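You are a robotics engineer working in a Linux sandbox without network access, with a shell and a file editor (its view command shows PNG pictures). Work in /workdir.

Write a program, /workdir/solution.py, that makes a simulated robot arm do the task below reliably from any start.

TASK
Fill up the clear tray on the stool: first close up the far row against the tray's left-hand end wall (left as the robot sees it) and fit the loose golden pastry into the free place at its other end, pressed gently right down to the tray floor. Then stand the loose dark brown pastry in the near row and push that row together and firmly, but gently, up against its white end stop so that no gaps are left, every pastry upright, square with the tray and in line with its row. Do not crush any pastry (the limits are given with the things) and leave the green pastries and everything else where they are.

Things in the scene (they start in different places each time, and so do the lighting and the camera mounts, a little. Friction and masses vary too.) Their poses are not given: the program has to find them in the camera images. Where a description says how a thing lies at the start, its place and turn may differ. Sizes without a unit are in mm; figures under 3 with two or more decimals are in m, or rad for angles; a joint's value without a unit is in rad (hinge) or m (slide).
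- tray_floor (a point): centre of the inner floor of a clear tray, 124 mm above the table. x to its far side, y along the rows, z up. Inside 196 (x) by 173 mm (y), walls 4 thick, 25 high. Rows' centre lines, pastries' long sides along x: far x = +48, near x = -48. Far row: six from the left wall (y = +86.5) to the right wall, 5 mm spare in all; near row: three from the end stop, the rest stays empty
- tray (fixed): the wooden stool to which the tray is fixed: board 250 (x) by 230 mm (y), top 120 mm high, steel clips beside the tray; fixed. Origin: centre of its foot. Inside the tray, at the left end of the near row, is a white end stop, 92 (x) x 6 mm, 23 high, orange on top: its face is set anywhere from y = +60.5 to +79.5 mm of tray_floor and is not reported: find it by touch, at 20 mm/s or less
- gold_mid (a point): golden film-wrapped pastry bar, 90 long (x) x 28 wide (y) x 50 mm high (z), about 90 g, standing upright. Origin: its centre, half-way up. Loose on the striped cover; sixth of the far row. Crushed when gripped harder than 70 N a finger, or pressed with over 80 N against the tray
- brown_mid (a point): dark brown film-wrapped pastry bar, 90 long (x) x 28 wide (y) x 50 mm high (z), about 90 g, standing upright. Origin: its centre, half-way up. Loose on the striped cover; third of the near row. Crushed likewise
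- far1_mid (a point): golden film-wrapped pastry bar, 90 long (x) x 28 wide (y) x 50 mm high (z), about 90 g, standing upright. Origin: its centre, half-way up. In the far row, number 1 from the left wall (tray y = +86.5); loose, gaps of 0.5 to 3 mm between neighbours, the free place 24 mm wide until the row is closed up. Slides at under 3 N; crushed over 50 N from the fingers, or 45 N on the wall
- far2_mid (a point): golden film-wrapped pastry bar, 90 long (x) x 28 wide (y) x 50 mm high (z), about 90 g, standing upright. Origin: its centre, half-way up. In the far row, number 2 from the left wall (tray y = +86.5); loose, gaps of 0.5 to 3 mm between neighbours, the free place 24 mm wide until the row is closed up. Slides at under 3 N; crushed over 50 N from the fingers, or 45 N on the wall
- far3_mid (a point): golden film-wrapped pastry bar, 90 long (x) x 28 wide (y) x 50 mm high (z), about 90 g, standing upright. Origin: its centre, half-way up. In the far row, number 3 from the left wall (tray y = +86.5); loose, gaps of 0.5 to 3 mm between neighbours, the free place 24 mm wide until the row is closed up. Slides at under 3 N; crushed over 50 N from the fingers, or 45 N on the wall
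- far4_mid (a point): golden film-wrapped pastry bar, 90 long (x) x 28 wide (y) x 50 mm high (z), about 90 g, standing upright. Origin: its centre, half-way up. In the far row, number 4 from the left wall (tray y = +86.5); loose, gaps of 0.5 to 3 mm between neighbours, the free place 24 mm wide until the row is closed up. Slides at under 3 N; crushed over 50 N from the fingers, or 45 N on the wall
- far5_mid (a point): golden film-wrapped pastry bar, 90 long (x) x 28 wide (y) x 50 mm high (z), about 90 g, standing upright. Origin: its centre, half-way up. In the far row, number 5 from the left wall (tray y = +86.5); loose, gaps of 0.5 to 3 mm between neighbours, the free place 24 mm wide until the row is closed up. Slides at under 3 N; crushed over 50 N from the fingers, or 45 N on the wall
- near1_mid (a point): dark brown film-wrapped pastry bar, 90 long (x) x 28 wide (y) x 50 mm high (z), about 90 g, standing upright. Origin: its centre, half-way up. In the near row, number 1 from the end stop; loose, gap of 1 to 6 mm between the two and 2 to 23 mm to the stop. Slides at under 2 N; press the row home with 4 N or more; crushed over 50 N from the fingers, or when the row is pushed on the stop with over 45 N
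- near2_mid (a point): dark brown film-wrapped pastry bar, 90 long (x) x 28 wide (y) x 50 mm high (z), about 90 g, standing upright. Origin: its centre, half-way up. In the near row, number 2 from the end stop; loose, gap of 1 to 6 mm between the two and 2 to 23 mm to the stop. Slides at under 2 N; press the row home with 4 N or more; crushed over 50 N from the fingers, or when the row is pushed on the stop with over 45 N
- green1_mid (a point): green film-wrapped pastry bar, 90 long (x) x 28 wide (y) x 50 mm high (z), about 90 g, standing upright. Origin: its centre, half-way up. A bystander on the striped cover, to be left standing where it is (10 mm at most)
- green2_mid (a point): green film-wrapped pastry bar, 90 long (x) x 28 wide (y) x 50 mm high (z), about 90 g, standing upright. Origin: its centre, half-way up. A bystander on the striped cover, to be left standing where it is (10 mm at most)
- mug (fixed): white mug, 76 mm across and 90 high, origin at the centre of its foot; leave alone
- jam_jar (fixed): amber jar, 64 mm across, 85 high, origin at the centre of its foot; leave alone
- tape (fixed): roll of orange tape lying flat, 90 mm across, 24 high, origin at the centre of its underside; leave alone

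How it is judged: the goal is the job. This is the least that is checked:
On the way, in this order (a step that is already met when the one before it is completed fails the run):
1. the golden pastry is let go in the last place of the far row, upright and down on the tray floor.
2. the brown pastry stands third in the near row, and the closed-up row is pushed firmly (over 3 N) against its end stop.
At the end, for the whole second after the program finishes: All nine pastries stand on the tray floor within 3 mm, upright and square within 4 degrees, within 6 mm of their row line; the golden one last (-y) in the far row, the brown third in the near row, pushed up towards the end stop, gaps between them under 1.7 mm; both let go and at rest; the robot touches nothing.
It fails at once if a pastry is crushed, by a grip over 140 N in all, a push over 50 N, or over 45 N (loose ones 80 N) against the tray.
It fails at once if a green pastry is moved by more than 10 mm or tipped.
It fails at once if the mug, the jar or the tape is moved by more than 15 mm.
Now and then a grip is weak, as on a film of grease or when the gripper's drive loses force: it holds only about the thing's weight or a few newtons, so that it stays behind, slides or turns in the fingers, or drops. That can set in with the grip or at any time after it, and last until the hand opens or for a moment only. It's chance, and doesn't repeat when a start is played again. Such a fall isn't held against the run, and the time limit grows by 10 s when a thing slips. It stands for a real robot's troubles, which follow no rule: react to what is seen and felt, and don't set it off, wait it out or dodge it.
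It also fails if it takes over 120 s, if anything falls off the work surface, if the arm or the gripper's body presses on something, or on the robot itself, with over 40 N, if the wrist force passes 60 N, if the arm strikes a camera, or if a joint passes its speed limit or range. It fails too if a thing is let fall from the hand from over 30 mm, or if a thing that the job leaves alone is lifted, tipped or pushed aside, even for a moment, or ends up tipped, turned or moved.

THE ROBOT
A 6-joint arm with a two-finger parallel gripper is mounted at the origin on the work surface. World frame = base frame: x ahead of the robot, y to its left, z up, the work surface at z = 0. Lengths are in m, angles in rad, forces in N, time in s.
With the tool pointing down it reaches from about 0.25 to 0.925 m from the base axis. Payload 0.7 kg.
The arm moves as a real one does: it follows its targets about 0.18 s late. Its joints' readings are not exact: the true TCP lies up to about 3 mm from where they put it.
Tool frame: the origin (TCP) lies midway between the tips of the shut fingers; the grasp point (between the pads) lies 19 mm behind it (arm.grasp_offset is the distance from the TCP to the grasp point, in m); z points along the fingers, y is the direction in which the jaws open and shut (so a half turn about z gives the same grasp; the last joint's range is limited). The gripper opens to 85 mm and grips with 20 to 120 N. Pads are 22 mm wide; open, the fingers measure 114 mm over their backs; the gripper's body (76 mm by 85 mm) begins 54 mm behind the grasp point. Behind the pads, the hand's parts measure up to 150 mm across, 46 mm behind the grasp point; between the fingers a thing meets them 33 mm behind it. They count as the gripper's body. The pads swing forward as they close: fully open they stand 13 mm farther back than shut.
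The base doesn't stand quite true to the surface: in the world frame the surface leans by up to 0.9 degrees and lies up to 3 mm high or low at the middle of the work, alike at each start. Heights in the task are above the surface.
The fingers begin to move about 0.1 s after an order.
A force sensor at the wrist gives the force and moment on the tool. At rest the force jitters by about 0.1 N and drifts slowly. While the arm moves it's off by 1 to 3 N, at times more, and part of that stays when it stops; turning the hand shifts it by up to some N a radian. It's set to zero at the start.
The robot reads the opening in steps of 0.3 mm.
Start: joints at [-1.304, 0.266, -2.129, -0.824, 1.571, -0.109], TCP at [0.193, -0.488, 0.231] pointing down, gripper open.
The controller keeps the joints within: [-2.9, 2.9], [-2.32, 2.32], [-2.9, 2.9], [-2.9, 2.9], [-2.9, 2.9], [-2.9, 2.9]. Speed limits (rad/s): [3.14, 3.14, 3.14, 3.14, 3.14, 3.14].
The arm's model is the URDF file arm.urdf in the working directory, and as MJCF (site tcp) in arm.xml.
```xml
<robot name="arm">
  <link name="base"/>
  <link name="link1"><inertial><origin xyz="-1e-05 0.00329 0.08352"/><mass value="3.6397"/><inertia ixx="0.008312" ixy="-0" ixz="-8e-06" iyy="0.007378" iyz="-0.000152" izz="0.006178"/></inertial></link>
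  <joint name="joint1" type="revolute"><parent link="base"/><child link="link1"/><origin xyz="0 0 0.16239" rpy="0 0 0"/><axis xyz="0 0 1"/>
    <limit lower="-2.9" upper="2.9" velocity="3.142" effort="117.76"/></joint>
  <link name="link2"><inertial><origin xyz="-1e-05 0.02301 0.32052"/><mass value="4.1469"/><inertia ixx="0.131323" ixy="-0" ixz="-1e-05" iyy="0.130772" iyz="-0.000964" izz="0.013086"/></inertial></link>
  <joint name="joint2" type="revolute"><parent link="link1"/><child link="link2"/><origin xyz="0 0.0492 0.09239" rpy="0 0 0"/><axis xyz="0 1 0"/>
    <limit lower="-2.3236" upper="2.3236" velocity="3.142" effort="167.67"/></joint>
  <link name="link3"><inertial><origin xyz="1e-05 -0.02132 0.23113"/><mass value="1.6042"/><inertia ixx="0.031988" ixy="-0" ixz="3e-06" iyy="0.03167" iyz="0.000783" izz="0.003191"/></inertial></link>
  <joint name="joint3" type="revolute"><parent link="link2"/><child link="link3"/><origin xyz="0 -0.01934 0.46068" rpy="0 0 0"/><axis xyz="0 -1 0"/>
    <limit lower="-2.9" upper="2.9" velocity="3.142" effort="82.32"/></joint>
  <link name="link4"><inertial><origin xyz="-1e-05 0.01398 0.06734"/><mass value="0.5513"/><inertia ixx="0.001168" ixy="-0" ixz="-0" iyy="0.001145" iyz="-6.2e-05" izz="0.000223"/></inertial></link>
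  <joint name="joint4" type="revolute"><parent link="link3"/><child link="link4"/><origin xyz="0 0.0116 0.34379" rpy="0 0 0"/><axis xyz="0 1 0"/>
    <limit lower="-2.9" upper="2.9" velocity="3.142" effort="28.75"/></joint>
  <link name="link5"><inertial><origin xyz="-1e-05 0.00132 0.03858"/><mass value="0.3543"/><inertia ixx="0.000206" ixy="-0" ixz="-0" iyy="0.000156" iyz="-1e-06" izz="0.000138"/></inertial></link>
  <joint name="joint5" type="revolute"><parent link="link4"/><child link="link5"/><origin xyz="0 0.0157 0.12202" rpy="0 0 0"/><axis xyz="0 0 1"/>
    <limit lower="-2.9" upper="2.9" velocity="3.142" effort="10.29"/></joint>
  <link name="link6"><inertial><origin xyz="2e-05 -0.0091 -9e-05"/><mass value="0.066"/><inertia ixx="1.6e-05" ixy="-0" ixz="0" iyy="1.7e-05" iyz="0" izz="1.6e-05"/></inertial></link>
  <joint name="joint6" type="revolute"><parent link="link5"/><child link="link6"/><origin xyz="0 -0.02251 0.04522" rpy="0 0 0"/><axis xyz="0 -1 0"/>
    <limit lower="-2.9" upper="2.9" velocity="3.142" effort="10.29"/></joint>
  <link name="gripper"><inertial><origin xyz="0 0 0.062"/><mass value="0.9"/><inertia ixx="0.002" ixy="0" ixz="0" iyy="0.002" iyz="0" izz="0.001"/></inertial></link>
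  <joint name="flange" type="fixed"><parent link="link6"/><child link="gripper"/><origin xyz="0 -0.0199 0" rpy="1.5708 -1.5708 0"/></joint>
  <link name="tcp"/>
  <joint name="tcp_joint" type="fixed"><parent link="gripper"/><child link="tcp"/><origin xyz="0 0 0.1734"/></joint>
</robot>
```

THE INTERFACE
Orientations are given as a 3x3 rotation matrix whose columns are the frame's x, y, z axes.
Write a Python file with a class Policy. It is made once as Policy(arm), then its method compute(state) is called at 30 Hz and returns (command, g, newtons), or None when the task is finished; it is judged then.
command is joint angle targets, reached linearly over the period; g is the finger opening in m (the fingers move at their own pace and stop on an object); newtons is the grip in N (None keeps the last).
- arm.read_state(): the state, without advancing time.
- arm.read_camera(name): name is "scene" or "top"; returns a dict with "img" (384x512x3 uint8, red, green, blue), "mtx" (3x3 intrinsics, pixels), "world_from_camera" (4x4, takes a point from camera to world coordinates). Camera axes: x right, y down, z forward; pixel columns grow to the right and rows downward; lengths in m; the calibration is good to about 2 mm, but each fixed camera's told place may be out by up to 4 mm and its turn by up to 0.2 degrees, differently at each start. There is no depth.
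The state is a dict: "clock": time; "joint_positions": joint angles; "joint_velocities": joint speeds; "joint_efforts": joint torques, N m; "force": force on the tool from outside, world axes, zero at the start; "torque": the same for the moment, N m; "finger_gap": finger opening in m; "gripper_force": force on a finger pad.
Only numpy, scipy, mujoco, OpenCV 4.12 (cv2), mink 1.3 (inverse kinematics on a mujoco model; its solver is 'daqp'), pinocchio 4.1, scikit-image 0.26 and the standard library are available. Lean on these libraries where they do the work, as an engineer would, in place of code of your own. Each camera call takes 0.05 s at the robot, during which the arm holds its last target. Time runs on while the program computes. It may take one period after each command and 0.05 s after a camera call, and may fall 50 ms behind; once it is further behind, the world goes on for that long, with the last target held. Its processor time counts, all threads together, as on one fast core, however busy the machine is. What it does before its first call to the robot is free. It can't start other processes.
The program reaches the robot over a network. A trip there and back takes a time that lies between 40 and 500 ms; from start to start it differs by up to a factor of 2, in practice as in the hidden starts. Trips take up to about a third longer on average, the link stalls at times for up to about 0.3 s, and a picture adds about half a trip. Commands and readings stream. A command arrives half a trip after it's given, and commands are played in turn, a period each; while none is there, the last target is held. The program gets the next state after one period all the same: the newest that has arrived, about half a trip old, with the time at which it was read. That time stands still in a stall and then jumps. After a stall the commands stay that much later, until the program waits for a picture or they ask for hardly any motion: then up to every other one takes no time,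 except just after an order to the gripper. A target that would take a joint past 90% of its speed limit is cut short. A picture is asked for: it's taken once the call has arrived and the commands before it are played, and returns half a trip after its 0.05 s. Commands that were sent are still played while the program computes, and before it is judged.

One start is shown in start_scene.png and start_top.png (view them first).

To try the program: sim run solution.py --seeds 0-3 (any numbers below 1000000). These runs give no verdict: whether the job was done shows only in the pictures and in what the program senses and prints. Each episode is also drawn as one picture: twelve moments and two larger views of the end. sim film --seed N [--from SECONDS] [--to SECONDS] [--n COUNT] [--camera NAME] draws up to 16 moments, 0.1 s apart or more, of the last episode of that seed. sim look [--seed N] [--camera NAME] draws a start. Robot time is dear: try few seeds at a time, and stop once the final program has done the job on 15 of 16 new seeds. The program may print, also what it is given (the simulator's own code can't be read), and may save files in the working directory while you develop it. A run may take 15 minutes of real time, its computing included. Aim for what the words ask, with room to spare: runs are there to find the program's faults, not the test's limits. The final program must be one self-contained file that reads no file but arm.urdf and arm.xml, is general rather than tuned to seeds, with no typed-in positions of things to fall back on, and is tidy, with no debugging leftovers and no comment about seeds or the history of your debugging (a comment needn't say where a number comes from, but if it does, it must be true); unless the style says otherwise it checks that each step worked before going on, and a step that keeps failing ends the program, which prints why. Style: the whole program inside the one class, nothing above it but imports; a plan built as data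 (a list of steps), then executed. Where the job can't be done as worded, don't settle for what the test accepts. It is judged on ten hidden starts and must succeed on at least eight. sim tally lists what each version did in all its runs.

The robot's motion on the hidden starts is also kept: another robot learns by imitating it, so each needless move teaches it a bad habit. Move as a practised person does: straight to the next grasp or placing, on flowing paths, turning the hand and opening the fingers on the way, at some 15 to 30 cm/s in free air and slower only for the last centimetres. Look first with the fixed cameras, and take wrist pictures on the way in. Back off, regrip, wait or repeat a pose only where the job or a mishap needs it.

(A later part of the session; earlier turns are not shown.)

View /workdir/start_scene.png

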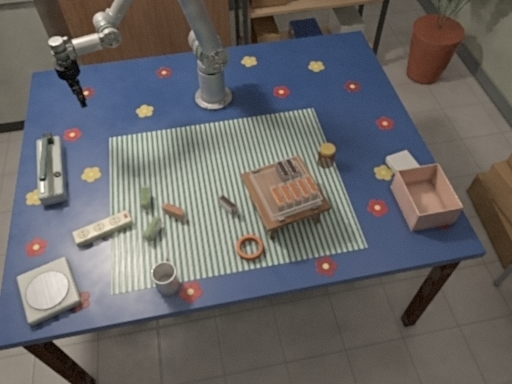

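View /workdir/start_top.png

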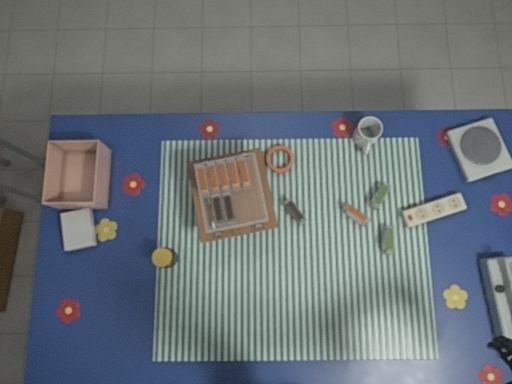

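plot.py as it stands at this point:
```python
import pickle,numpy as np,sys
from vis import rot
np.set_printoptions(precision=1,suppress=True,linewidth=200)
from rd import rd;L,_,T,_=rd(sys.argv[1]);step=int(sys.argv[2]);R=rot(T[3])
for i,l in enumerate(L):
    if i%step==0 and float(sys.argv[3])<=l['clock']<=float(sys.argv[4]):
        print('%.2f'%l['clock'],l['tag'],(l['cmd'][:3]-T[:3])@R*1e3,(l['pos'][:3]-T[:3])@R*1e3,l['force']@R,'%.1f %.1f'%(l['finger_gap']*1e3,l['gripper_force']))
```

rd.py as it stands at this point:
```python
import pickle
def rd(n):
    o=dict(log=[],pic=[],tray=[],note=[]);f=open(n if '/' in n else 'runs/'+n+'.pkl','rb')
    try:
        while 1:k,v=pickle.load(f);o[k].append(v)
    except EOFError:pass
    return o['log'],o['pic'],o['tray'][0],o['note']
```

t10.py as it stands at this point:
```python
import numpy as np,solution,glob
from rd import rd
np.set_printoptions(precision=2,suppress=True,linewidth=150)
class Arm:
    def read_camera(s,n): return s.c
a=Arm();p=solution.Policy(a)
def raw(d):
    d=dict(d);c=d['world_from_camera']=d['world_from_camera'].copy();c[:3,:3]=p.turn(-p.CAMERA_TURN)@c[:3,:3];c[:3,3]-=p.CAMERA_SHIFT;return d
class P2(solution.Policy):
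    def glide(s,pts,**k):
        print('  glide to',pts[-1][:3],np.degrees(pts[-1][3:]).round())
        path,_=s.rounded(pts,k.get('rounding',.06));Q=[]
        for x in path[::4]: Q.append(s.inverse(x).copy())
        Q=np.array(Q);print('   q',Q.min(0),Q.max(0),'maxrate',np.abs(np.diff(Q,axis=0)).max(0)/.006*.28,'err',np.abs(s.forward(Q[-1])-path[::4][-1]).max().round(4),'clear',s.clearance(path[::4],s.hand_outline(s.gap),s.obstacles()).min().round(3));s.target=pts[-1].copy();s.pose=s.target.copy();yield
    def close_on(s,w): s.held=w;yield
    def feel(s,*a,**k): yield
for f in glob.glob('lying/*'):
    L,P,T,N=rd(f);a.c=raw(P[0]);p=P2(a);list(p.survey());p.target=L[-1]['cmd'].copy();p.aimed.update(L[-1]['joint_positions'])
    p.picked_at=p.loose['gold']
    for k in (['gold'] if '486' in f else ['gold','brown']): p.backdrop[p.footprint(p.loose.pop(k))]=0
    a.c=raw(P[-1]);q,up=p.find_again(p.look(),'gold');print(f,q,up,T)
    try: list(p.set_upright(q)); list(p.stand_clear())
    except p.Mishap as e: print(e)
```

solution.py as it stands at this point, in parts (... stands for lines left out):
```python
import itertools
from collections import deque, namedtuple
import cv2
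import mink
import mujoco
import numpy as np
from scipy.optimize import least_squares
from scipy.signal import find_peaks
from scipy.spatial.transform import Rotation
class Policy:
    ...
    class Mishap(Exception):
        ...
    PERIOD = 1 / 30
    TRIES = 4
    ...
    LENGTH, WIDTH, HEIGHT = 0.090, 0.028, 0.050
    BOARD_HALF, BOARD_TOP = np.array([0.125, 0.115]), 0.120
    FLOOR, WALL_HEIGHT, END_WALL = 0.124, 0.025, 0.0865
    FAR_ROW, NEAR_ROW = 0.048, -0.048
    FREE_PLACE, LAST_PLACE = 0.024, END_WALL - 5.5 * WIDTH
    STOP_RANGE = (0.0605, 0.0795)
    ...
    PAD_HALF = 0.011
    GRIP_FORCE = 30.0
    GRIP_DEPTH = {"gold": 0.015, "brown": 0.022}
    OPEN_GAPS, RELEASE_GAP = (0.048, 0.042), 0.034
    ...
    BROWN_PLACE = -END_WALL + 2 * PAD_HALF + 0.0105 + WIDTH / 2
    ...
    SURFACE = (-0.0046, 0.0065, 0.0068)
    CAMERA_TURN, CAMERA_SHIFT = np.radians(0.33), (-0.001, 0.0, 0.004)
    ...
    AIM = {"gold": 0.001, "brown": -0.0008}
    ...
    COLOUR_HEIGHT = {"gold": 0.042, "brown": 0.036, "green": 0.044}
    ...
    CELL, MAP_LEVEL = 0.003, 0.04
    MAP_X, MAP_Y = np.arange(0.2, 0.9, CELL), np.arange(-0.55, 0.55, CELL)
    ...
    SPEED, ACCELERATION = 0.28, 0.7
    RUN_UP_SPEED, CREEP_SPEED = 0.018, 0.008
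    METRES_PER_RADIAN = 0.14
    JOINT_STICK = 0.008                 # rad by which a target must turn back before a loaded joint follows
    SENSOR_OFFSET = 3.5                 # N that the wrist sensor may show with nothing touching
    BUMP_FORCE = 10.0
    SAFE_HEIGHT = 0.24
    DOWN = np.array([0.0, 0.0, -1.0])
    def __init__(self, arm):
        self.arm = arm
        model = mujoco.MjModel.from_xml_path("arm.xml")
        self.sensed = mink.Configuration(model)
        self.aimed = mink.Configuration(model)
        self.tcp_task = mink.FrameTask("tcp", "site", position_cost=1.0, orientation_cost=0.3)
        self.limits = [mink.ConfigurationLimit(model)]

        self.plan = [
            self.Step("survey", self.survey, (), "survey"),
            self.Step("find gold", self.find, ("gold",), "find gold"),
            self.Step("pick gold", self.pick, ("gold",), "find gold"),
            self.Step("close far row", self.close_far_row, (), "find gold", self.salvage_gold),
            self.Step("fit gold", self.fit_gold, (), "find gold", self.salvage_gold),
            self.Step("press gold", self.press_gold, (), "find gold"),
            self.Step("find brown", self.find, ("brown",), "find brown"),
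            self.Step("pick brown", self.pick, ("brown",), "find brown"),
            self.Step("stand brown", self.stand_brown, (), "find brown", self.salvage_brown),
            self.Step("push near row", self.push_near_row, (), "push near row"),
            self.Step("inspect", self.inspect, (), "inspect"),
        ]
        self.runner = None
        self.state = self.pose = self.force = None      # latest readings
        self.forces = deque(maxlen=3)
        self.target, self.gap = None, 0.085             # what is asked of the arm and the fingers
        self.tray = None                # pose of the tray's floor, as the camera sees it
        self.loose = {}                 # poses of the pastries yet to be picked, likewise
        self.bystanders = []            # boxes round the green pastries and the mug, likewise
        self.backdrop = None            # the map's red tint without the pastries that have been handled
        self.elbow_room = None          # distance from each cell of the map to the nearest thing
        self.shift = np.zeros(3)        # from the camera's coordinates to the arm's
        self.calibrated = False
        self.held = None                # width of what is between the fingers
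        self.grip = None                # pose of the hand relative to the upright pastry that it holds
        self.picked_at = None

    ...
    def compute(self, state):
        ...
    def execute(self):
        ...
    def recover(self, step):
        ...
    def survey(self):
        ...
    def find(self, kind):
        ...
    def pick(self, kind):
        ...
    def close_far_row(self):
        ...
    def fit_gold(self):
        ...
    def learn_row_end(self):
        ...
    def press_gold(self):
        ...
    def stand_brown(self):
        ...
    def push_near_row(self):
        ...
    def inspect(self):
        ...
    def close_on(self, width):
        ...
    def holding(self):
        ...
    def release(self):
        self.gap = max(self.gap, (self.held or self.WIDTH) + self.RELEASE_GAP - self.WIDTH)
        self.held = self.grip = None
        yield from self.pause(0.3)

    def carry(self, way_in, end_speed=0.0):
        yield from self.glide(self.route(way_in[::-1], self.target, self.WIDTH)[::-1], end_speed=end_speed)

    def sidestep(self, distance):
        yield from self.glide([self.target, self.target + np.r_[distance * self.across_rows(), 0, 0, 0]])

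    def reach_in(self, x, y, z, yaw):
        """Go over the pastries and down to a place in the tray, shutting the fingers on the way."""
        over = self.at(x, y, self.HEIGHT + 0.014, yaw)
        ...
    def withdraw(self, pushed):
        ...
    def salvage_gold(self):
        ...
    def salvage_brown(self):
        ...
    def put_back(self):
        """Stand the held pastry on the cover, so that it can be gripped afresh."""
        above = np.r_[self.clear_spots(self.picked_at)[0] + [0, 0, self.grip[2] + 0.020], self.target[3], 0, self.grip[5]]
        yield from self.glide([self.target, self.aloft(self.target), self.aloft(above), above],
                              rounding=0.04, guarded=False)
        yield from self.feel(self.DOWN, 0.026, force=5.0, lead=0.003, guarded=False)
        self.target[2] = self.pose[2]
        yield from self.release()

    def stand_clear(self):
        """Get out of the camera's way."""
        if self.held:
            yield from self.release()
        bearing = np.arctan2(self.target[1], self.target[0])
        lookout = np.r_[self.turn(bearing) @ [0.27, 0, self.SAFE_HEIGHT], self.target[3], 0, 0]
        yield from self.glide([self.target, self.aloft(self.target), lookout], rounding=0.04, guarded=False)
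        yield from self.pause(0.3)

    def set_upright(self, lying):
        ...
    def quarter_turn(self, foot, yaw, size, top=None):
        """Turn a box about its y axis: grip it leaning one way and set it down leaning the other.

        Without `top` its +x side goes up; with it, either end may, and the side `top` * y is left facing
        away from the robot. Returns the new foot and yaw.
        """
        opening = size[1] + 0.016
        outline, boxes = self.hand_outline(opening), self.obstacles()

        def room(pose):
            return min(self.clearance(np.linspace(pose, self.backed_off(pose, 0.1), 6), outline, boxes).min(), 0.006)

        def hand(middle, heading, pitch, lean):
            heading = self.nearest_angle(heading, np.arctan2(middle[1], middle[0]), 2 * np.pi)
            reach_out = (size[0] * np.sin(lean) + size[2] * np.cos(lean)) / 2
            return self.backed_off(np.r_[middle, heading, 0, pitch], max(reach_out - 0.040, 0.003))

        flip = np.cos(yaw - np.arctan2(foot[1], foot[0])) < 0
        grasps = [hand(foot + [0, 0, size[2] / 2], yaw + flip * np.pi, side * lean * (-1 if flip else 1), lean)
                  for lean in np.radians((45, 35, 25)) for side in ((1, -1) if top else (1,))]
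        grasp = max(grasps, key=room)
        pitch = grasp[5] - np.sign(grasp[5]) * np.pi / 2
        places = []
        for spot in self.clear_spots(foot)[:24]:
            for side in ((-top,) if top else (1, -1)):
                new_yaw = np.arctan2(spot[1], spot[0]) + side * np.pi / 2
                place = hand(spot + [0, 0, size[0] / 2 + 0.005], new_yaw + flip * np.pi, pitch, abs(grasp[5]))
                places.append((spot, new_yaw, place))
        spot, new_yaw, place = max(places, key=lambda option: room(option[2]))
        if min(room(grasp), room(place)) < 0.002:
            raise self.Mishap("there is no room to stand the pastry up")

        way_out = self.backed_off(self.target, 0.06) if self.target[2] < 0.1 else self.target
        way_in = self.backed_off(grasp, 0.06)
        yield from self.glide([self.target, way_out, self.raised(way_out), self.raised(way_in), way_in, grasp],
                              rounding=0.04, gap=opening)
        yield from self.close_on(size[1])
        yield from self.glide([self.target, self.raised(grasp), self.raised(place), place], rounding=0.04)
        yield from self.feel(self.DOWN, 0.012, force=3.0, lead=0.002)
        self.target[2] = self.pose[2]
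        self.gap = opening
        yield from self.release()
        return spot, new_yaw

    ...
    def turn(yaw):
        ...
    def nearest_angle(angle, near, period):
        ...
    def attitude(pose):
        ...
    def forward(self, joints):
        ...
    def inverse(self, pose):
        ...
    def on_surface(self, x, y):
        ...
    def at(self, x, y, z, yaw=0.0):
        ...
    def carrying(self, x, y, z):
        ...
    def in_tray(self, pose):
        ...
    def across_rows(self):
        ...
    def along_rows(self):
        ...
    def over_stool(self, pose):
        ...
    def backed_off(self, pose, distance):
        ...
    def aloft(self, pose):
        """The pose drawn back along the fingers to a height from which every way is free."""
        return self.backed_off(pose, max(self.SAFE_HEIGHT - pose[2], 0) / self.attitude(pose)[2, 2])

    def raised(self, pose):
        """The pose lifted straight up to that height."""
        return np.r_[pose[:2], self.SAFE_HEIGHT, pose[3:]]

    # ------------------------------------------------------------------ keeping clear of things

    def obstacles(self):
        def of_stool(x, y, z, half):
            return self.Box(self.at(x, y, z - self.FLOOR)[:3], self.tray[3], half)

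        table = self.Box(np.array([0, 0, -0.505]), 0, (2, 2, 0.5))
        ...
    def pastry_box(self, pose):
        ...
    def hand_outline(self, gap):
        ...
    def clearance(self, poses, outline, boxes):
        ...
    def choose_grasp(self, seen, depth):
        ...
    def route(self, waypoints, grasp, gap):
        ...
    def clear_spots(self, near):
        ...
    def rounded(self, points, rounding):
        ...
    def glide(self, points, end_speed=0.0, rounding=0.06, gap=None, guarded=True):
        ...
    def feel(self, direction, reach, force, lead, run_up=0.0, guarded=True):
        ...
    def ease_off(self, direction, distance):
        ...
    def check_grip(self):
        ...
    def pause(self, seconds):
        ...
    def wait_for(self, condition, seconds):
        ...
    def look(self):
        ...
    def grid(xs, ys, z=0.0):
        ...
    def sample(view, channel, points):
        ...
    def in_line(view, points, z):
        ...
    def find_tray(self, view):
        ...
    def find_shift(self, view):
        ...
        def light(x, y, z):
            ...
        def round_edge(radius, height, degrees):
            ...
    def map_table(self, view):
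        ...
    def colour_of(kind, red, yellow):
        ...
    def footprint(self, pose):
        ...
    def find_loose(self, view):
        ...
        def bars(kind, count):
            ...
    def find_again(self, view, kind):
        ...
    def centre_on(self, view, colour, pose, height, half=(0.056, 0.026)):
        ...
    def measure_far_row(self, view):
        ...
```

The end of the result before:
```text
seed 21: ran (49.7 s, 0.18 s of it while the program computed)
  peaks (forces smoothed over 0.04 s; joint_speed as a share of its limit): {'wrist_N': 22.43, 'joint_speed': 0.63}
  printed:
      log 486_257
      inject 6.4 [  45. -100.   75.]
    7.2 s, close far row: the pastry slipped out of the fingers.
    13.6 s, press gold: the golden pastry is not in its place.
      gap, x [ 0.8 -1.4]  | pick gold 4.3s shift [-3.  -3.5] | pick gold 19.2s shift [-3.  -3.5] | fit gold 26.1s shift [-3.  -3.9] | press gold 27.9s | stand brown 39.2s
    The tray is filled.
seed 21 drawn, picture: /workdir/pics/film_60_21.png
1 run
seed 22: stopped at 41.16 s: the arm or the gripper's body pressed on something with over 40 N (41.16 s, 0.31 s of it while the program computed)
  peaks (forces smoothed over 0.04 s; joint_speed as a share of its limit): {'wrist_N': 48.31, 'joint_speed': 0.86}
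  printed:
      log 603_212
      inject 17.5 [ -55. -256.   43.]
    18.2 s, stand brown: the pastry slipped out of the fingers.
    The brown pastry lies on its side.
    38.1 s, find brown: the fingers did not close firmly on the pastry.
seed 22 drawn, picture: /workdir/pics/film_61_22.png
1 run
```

```bash
cd /workdir && sim film --seed 22 --from 21 --to 41.1 --n 16 --camera scene; python plot.py 603_212 10 20 42 | cut -c1-130
```

```text
picture: /workdir/pics/part_3_22.png
20.12 stand brown [-352.4 -117.9  115.3] [-325.  -112.6  116.8] [-0.  -0.6 -0.7] 0.0 0.0
20.88 find brown [-351.  -118.3  115.3] [-352.3 -117.9  115.2] [ 0.3 -0.2  0. ] 0.0 0.0
21.22 find brown [-305.2 -130.3  115.3] [-352.4 -118.2  115.1] [ 0.6 -0.2 -0.3] 0.0 0.0
21.55 find brown [-226.6 -150.8  115.3] [-319.6 -126.1  117.6] [-0.2 -0.2  0.1] 0.0 0.0
21.85 find brown [-148.  -171.4  115.3] [-255.  -142.5  117.3] [ 0.6 -1.   0.9] 32.0 0.0
22.18 find brown [-102.2 -183.3   97.3] [-180.4 -161.7  114.7] [-0.5  0.2  0.3] 66.0 0.0
22.51 find brown [ -98.5 -184.3   17.2] [-118.7 -178.9  109.3] [ 1.1 -0.1  0.6] 66.0 0.0
22.84 find brown [ -92.7 -178.1  -69.9] [ -98.  -185.3   56.1] [ 0.9 -1.   1.3] 66.0 0.0
23.21 find brown [ -74.5 -158.5 -102. ] [-100.6 -183.8  -33.5] [ 0.4  0.1 -0.2] 66.0 0.0
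23.55 find brown [ -69.6 -153.2 -109.2] [ -85.9 -172.7  -84.9] [ 0.5 -0.1 -0.2] 66.0 0.0
23.88 find brown [ -69.6 -153.2 -109.2] [ -72.4 -157.  -105. ] [0.6 0.4 0.6] 66.0 0.0
24.20 find brown [ -69.6 -153.2 -107.6] [ -69.5 -153.5 -108.2] [-0.  -0.6  3.7] 52.0 28.5
24.53 find brown [ -69.6 -153.2  -53.2] [ -69.3 -153.4 -108.3] [-1.  -1.2  7.1] 52.0 28.9
24.88 find brown [ -69.6 -153.2   40.1] [ -69.2 -153.7  -86.6] [ 0.9  0.8 -0.8] 51.7 28.9
25.18 find brown [ -68.1 -156.1  110.7] [ -68.4 -154.7  -12.9] [ 2.4 -2.  -8. ] 49.1 31.8
25.53 find brown [ -61.2 -169.   115.3] [ -69.6 -154.4   82. ] [0.8 1.  0.2] 48.9 31.0
25.88 find brown [ -52.9 -184.3  115.3] [ -65.8 -163.2  108.7] [ 0.7  0.  -0.9] 48.9 31.1
26.20 find brown [ -44.6 -199.6  115.3] [ -57.3 -175.9  109.4] [ 0.8  0.3 -0.3] 48.9 31.1
26.55 find brown [ -36.5 -214.7  115.3] [ -48.  -187.7  115.2] [ 0.3  0.3 -1.3] 48.9 31.1
26.87 find brown [ -32.5 -222.2   82.1] [ -41.  -201.9  115.1] [ 0.1 -0.1 -0.7] 48.9 31.1
27.17 find brown [ -32.4 -222.2  -10.1] [ -32.7 -215.2  111.6] [0.  0.6 0.4] 48.9 31.1
27.55 find brown [ -32.4 -222.2  -60.2] [ -30.  -219.2   31.7] [-0.5 -0.1 -0.9] 48.9 31.2
27.89 find brown [ -32.4 -222.2  -72.9] [ -30.6 -218.7  -43.5] [ 0.4 -0.1 -1.2] 48.9 31.1
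28.21 find brown [ -32.4 -222.2  -73.4] [ -31.8 -221.2  -68.2] [-0.1  0.  -0.6] 48.9 31.1
28.52 find brown [ -32.4 -222.2  -75. ] [ -32.3 -222.3  -73. ] [-0.1  0.2 -0.5] 48.9 31.2
28.88 find brown [ -32.4 -222.2  -76.4] [ -32.4 -222.3  -74.4] [-0.1  0.1 -1. ] 48.9 31.2
29.21 find brown [ -32.4 -222.2  -77.7] [ -32.4 -222.3  -75.7] [-0.3  0.2 -0.6] 48.9 31.2
29.55 find brown [ -32.4 -222.2  -79.4] [ -32.4 -222.3  -77.4] [-0.2  0.1 -0.7] 48.9 31.2
29.88 find brown [ -32.4 -222.2  -80.8] [ -32.5 -222.2  -79. ] [-0.3  0.1 -0.8] 48.9 31.2
30.21 find brown [ -32.4 -222.2  -82.2] [ -32.4 -222.2  -80.2] [-0.3  0.2 -0.7] 48.9 31.2
30.54 find brown [ -32.4 -222.2  -83.9] [ -32.5 -222.2  -81.9] [-0.1  0.4 -0.8] 48.9 31.2
30.84 find brown [ -32.4 -222.2  -85.3] [ -32.5 -222.2  -83.3] [-0.3  0.5 -0.7] 48.9 31.2
31.21 find brown [ -32.4 -222.2  -84. ] [ -32.5 -222.2  -85. ] [-0.2  0.2 -0.7] 48.9 31.2
31.53 find brown [ -34.7 -244.4  -61.7] [ -32.5 -222.2  -85.1] [-0.1  0.4  0.4] 66.0 0.0
31.88 find brown [ -36.8 -264.4   15.7] [ -37.2 -236.4  -71. ] [-0.1  0.6 -0.6] 66.0 0.0
32.22 find brown [ -35.3 -263.3  101.1] [ -38.7 -262.3   -3. ] [ 0.2 -0.7  0.2] 45.5 0.0
32.55 find brown [ -20.6 -252.5  115.3] [ -37.8 -265.7   84.7] [ 0.  -0.   1.1] 43.9 0.0
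32.88 find brown [   1.1 -236.6  115.3] [ -26.3 -260.5  116.2] [-1.  -0.2 -0.2] 43.9 0.0
33.22 find brown [  15.4 -226.1   99.2] [  -5.3 -245.1  116.5] [-0.8  0.2 -0.2] 43.9 0.0
33.50 find brown [  16.7 -225.2   12.2] [   9.8 -233.1  111.1] [0.9 0.  0.6] 43.9 0.0
33.88 find brown [  -6.5 -222.8  -54.7] [  17.3 -230.1   37.6] [ 0.5 -0.2 -0.1] 43.9 0.0
34.21 find brown [ -23.1 -221.1  -71.4] [   1.6 -227.8  -39.1] [ 0.6 -0.2 -0.8] 43.9 0.0
34.56 find brown [ -25.5 -220.8  -73.8] [ -21.1 -224.1  -69.6] [ 0.1 -0.2  0. ] 43.9 0.0
34.89 find brown [ -25.5 -220.8  -73.8] [ -25.4 -221.5  -73.7] [ 0.1 -0.4 -0.1] 40.6 0.0
35.18 find brown [ -25.5 -220.8  -73.8] [ -25.5 -220.8  -73.8] [ 0.1 -0.3  0.1] 0.3 0.0
35.52 find brown [ -25.5 -220.8  -73.8] [ -25.5 -220.8  -73.8] [ 0.4 -0.4 -0.2] 0.0 0.0
35.86 find brown [ -25.5 -220.8  -73.8] [ -25.5 -220.8  -73.8] [ 0.2 -0.3  0. ] 0.0 0.0
36.22 find brown [ -25.5 -220.8  -73.8] [ -25.5 -220.8  -73.9] [ 0.4 -0.4  0.1] 15.9 0.0
36.55 find brown [ -25.5 -220.8  -73.8] [ -25.5 -220.8  -73.9] [ 0.4 -0.2 -0.2] 43.9 0.0
36.86 find brown [ -25.5 -220.8  -73.8] [ -25.5 -220.8  -73.8] [-0.  -0.4 -0.1] 7.0 0.0
37.17 find brown [ -25.5 -220.8  -73.8] [ -25.5 -220.8  -73.8] [ 0.4 -0.5  0. ] 0.0 0.0
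37.52 find brown [ -25.5 -220.8  -73.8] [ -25.5 -220.8  -73.8] [ 0.4 -0.5 -0. ] 0.0 0.0
37.89 find brown [ -25.5 -220.8  -73.8] [ -25.5 -220.8  -73.8] [ 0.3 -0.3  0.1] 1.3 0.0
38.21 find brown [ -18.7 -221.5  -67. ] [ -25.6 -220.8  -73.8] [ 0.3 -0.2  0. ] 43.9 0.0
38.53 find brown [  33.5 -226.9  -14.4] [ -25.2 -220.9  -72.3] [-0.6 -0.6 -0.7] 43.9 0.0
38.88 find brown [  99.2 -233.7   51.5] [  18.8 -225.9  -25.8] [ 0.1 -0.5  0.2] 43.9 0.0
39.19 find brown [ 145.7 -238.6  102.6] [  79.8 -232.3   35.6] [ 1.  -0.9  0.1] 43.9 0.0
39.52 find brown [ 113.1 -235.2  115.3] [ 116.3 -235.1   84.8] [-0.6 -0.5 -1.8] 43.9 0.0
39.88 find brown [  24.2 -226.   115.3] [ 116.7 -233.9  111.3] [ 0.6 -0.2  0.1] 43.9 0.0
40.21 find brown [ -66.6 -216.6  115.3] [  55.7 -224.5  120.4] [ 0.5 -0.5  0.1] 43.9 0.0
40.55 find brown [-157.4 -207.2  115.3] [ -37.3 -215.4  119.8] [-1.1  0.2  0.5] 43.9 0.0
40.88 find brown [-248.2 -197.8  115.3] [-111.4 -208.3  119.7] [ 0.4 -0.5 -0.1] 43.9 0.0
```

View /workdir/pics/part_3_22.png

```bash
cd /workdir && python - <<'E'
from rd import rd
import numpy as np,cv2
np.set_printoptions(precision=2,suppress=True,linewidth=150)
L,P,T,N=rd('603_212');print(T)
for l in L[::6]:
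    if l['clock']>38 or 24.5<l['clock']<25.6: print(round(l['clock'],2),l['cmd'],l['pos'][3:],l['joint_positions'],l['force'])
cv2.imwrite('z2.png',cv2.resize(P[-1]['img'],None,fx=2.5,fy=2.5,interpolation=cv2.INTER_CUBIC)[...,::-1])
E
```

View /workdir/z2.png

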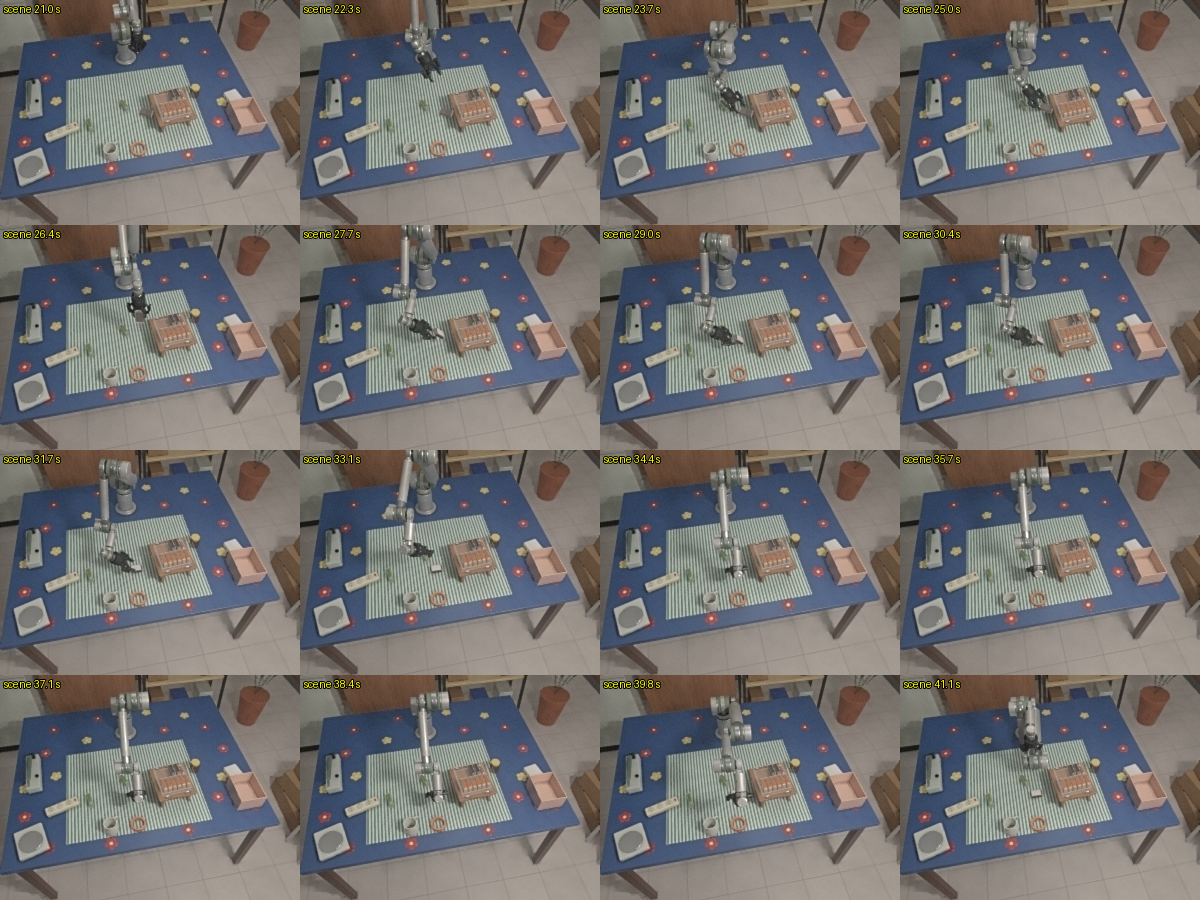

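```text
[0.6  0.21 0.12 0.09]
24.62 [ 0.55  0.05  0.09  0.91  0.   -0.79] [ 0.91 -0.   -0.79] [-0.27  1.19 -2.34 -2.32  2.28 -1.04] [-0.73 -1.07  7.13]
24.82 [ 0.55  0.05  0.15  0.91  0.   -0.79] [ 0.91  0.   -0.78] [-0.27  1.15 -2.35 -2.29  2.28 -1.04] [ 0.6   0.33 -1.24]
25.02 [ 0.55  0.05  0.2   0.91  0.   -0.79] [ 0.91  0.   -0.78] [-0.27  1.03 -2.39 -2.21  2.28 -1.04] [ 0.71 -0.19 -0.21]
25.18 [ 0.55  0.05  0.24  0.8   0.   -0.72] [ 0.91  0.   -0.78] [-0.27  0.89 -2.42 -2.09  2.28 -1.04] [ 2.58 -1.77 -7.97]
25.42 [ 0.55  0.04  0.24  0.56  0.   -0.57] [ 0.91  0.   -0.78] [-0.27  0.67 -2.43 -1.89  2.28 -1.04] [ 0.71  0.47 -0.14]
25.59 [ 0.56  0.04  0.24  0.23  0.   -0.36] [ 0.86  0.   -0.75] [-0.26  0.54 -2.42 -1.78  2.23 -0.98] [ 0.57 -0.11  0.01]
38.01 [ 0.6  -0.01  0.05 -0.02  0.    0.79] [-0.02 -0.    0.79] [-0.09  0.91 -1.35  0.1   1.52 -0.05] [ 0.29 -0.24  0.03]
38.21 [ 0.6  -0.01  0.06 -0.02  0.    0.79] [-0.02  0.    0.79] [-0.09  0.91 -1.35  0.1   1.52 -0.05] [ 0.29 -0.2   0.04]
38.39 [ 0.63 -0.01  0.08 -0.02  0.    0.79] [-0.02  0.    0.79] [-0.09  0.91 -1.35  0.1   1.52 -0.05] [ 0.26 -0.25 -0.02]
38.6 [ 0.67 -0.01  0.12 -0.02  0.    0.79] [-0.02  0.    0.79] [-0.09  0.91 -1.33  0.12  1.52 -0.05] [-0.79 -0.97 -0.42]
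38.82 [ 0.71 -0.01  0.16 -0.02  0.    0.79] [-0.01 -0.    0.78] [-0.09  0.92 -1.2   0.24  1.52 -0.05] [-0.74  0.09 -0.39]
39.0 [ 0.75 -0.01  0.2  -0.02  0.    0.79] [-0.01 -0.    0.78] [-0.09  0.95 -1.    0.39  1.52 -0.05] [-0.32 -0.02 -0.1 ]
39.19 [ 0.77 -0.01  0.23 -0.02  0.    0.78] [-0.01 -0.    0.78] [-0.08  1.03 -0.72  0.6   1.52 -0.05] [ 1.1  -0.79  0.08]
39.41 [ 0.76 -0.01  0.24 -0.02  0.    0.75] [-0.01 -0.    0.78] [-0.08  1.2  -0.23  0.92  1.52 -0.05] [ 1.09 -0.2   2.28]
39.59 [ 0.72 -0.01  0.24 -0.02  0.    0.68] [-0.01 -0.    0.77] [-0.08  1.26 -0.04  1.05  1.52 -0.05] [-0.52 -0.26  3.08]
39.82 [ 0.67 -0.01  0.24 -0.02  0.    0.6 ] [-0.01 -0.    0.76] [-0.08  1.28  0.06  1.1   1.53 -0.05] [ 0.45 -0.22 -0.1 ]
40.02 [ 0.61 -0.01  0.24 -0.02  0.    0.52] [-0.01 -0.    0.69] [-0.08  1.44  0.51  1.33  1.53 -0.05] [ 0.49 -0.9   0.95]
40.21 [ 0.56 -0.01  0.24 -0.02  0.    0.43] [-0.01 -0.    0.61] [-0.08  1.6   0.97  1.55  1.53 -0.06] [ 0.59 -0.47  0.14]
40.4 [ 0.5  -0.01  0.24 -0.02  0.    0.35] [-0.01 -0.    0.53] [-0.09  1.7   1.31  1.71  1.53 -0.07] [ 0.41 -0.57  0.08]
40.62 [ 0.45 -0.01  0.24 -0.02  0.    0.27] [-0.01 -0.    0.45] [-0.09  1.75  1.57  1.84  1.53 -0.08] [ 0.83 -0.81 -0.59]
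40.76 [ 0.39 -0.01  0.24 -0.02  0.    0.18] [-0.01 -0.    0.41] [-0.1   1.77  1.7   1.92  1.53 -0.08] [ 0.94 -0.53  0.2 ]
41.0 [ 0.34 -0.01  0.24 -0.02  0.    0.1 ] [-0.01 -0.    0.32] [-0.11  1.77  1.97  2.08  1.54 -0.1 ] [1.09 0.57 0.18]
```

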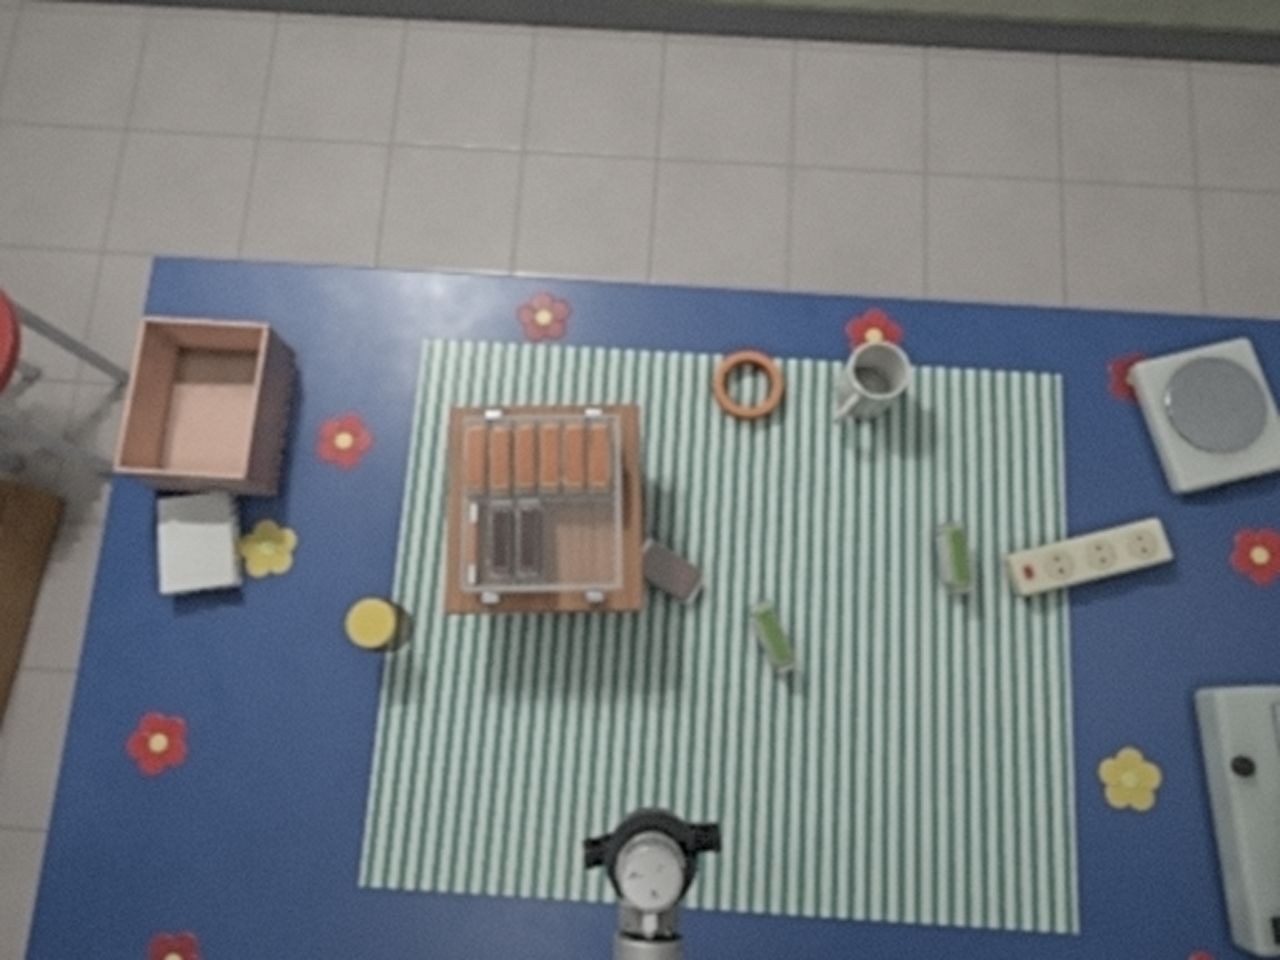

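```bash
cd /workdir && python - <<'E'
s=open('solution.py').read()
def sub(a,b):
    global s
    assert s.count(a)==1,a; s=s.replace(a,b)
i=s.index("    def aloft");j=s.index("    # ------------------------------------------------------------------ keeping clear")
s=s[:i]+'''    def way_up(self, pose):
        """Waypoints from the pose, back along the fingers and then up to a height at which every way is free."""
        back = self.backed_off(pose, np.clip(self.SAFE_HEIGHT - pose[2], 0, 0.08))
        return [pose, back, np.r_[back[:2], self.SAFE_HEIGHT, back[3:]]]

    def go_over(self, pose, **options):
        yield from self.glide(self.way_up(self.target) + self.way_up(pose)[::-1], rounding=0.04, **options)

'''+s[j:]
sub("""        yield from self.glide([self.target, self.aloft(self.target), self.aloft(above), above],
                              rounding=0.04, guarded=False)
""","""        yield from self.go_over(above, guarded=False)
""")
sub("""        yield from self.glide([self.target, self.aloft(self.target), lookout], rounding=0.04, guarded=False)
""","""        yield from self.go_over(lookout, guarded=False)
""")
i=s.index("        way_out = ");j=s.index("        yield from self.close_on(size[1])")
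s=s[:i]+"        yield from self.go_over(grasp, gap=opening)\n"+s[j:]
sub("self.glide([self.target, self.raised(grasp), self.raised(place), place], rounding=0.04)","self.go_over(place)")
g=s[s.index("    def go_over"):s.index("    # ------------------------------------------------------------------ keeping clear")]
s=s.replace(g,"")
sub("    def sidestep(",g+"    def sidestep(")
sub("""        self.sensed = mink""","""        model.jnt_range[2, 1] = -0.3                    # keeps the elbow up
        self.sensed = mink""")
open('solution.py','w').write(s)
E
grep -n joint arm.xml | head; python t10.py
```

```text
5:      <joint name="joint1" axis="0 0 1" range="-2.9 2.9" armature="2.61"/>
8:        <joint name="joint2" axis="0 1 0" range="-2.3236 2.3236" armature="4.22"/>
11:          <joint name="joint3" axis="0 -1 0" range="-2.9 2.9" armature="0.944"/>
14:            <joint name="joint4" axis="0 1 0" range="-2.9 2.9" armature="0.153"/>
17:              <joint name="joint5" axis="0 0 1" range="-2.9 2.9" armature="0.0351"/>
20:                <joint name="joint6" axis="0 -1 0" range="-2.9 2.9" armature="0.0277"/>
lying/558_265.pkl [ 0.46 -0.21 -0.   -0.08] False [ 0.56  0.27  0.12 -0.14]
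  glide to [ 0.46 -0.21  0.01] [-4.  0. 45.]
   q [-0.66 -0.28 -2.63 -0.78  1.32 -0.56] [-0.41  0.83 -1.38  0.32  1.57 -0.24] maxrate [0.58 0.97 1.5  1.35 0.39 0.56] err 0.0 clear 0.012
  glide to [ 0.41 -0.31  0.05] [-127.    0.  -45.]
   q [-0.58  0.27 -2.23 -1.27  0.8  -0.26] [-0.36  0.83 -1.37  0.32  1.63  1.97] maxrate [0.43 0.67 1.22 2.03 1.35 2.36] err 0.0 clear 0.01
  glide to [ 0.42 -0.31  0.05] [-37.   0.  45.]
   q [-0.76  0.28 -2.23 -1.28  0.8  -0.06] [-0.36  0.81 -1.28  0.39  1.68  1.97] maxrate [0.69 0.95 1.64 2.3  1.53 2.44] err 0.0 clear 0.045
  glide to [ 0.41 -0.32  0.03] [ 53.   0. -45.]
   q [-1.15  0.27 -2.2  -1.01  1.4  -2.23] [-0.71  0.79 -1.28  0.39  2.28 -0.06] maxrate [0.71 0.95 1.67 2.36 1.45 2.48] err 0.0 clear 0.032
  glide to [ 0.21 -0.17  0.24] [53.  0.  0.]
   q [-1.15 -0.34 -2.65 -1.02  1.58 -2.23] [-0.88  0.77 -2.01 -0.34  2.28 -1.8 ] maxrate [0.63 0.79 0.86 1.09 0.78 0.63] err 0.0 clear 0.03
lying/486_257.pkl [ 0.47  0.02 -0.    0.84] False [ 0.49  0.26  0.12 -0.11]
  glide to [0.47 0.02 0.01] [ 48.   0. -35.]
   q [-0.45 -0.35 -2.77 -2.45  1.57 -1.23] [ 0.11  1.18 -2.58 -0.74  2.15  0.23] maxrate [0.72 1.44 0.58 1.67 0.98 1.63] err 0.0 clear 0.009
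  glide to [0.47 0.02 0.05] [-88.   0.  55.]
   q [-0.55  0.11 -2.72 -2.46  1.57 -1.23] [-0.19  1.19 -1.91 -0.04  2.38  0.83] maxrate [0.69 1.44 0.95 1.94 1.52 2.18] err 0.0 clear 0.008
  glide to [0.48 0.02 0.05] [ 2.  0. 45.]
   q [-0.55  0.34 -2.26 -0.81  1.51 -0.06] [-0.04  0.73 -1.41  0.4   2.39  0.84] maxrate [0.61 0.61 1.21 1.54 0.96 1.01] err 0.0 clear 0.012
  glide to [0.47 0.01 0.04] [ 92.   0. -45.]
   q [-0.5   0.19 -2.31 -1.06  1.4  -2.27] [-0.02  0.73 -1.45  0.32  2.26 -0.06] maxrate [0.77 0.92 1.54 2.37 1.45 2.52] err 0.0 clear 0.014
  glide to [0.27 0.01 0.24] [92.  0.  0.]
   q [-0.5  -0.34 -2.65 -1.08  1.59 -2.27] [-0.2   0.74 -2.11 -0.34  2.26 -1.81] maxrate [0.76 0.85 0.86 1.21 0.9  0.77] err 0.0 clear 0.011
lying/533_320.pkl [ 0.58 -0.09 -0.    1.75] False [ 0.53  0.32  0.13 -0.05]
  glide to [ 0.58 -0.09  0.01] [-79.   0. -45.]
   q [-0.46 -0.28 -2.64 -1.76  0.79  0.42] [ 0.11  1.05 -2.11 -0.78  1.57  1.47] maxrate [0.73 0.79 0.81 1.4  0.79 1.17] err 0.0 clear 0.012
  glide to [0.53 0.02 0.05] [-88.   0.  45.]
   q [-0.44  0.3  -2.17 -1.76  0.79  0.94] [ 0.11  1.05 -1.97 -0.36  2.28  1.47] maxrate [0.78 0.86 0.32 1.3  1.98 1.06] err 0.0 clear 0.012
  glide to [0.54 0.02 0.05] [ 2.  0. 45.]
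   q [-0.44  0.38 -2.16 -0.96  1.51 -0.06] [-0.04  0.81 -1.19  0.48  2.28  1.05] maxrate [0.5  0.58 1.34 1.93 0.97 1.48] err 0.0 clear 0.048
  glide to [0.53 0.01 0.04] [ 92.   0. -45.]
   q [-0.45  0.29 -2.15 -0.98  1.4  -2.21] [-0.02  0.81 -1.21  0.42  2.28 -0.05] maxrate [0.69 0.97 1.73 2.39 1.46 2.47] err 0.0 clear 0.035
  glide to [0.27 0.01 0.24] [92.  0.  0.]
   q [-0.45 -0.34 -2.65 -0.99  1.58 -2.21] [-0.19  0.77 -1.97 -0.34  2.28 -1.8 ] maxrate [0.58 0.81 0.87 1.05 0.74 0.59] err 0.0 clear 0.033
```

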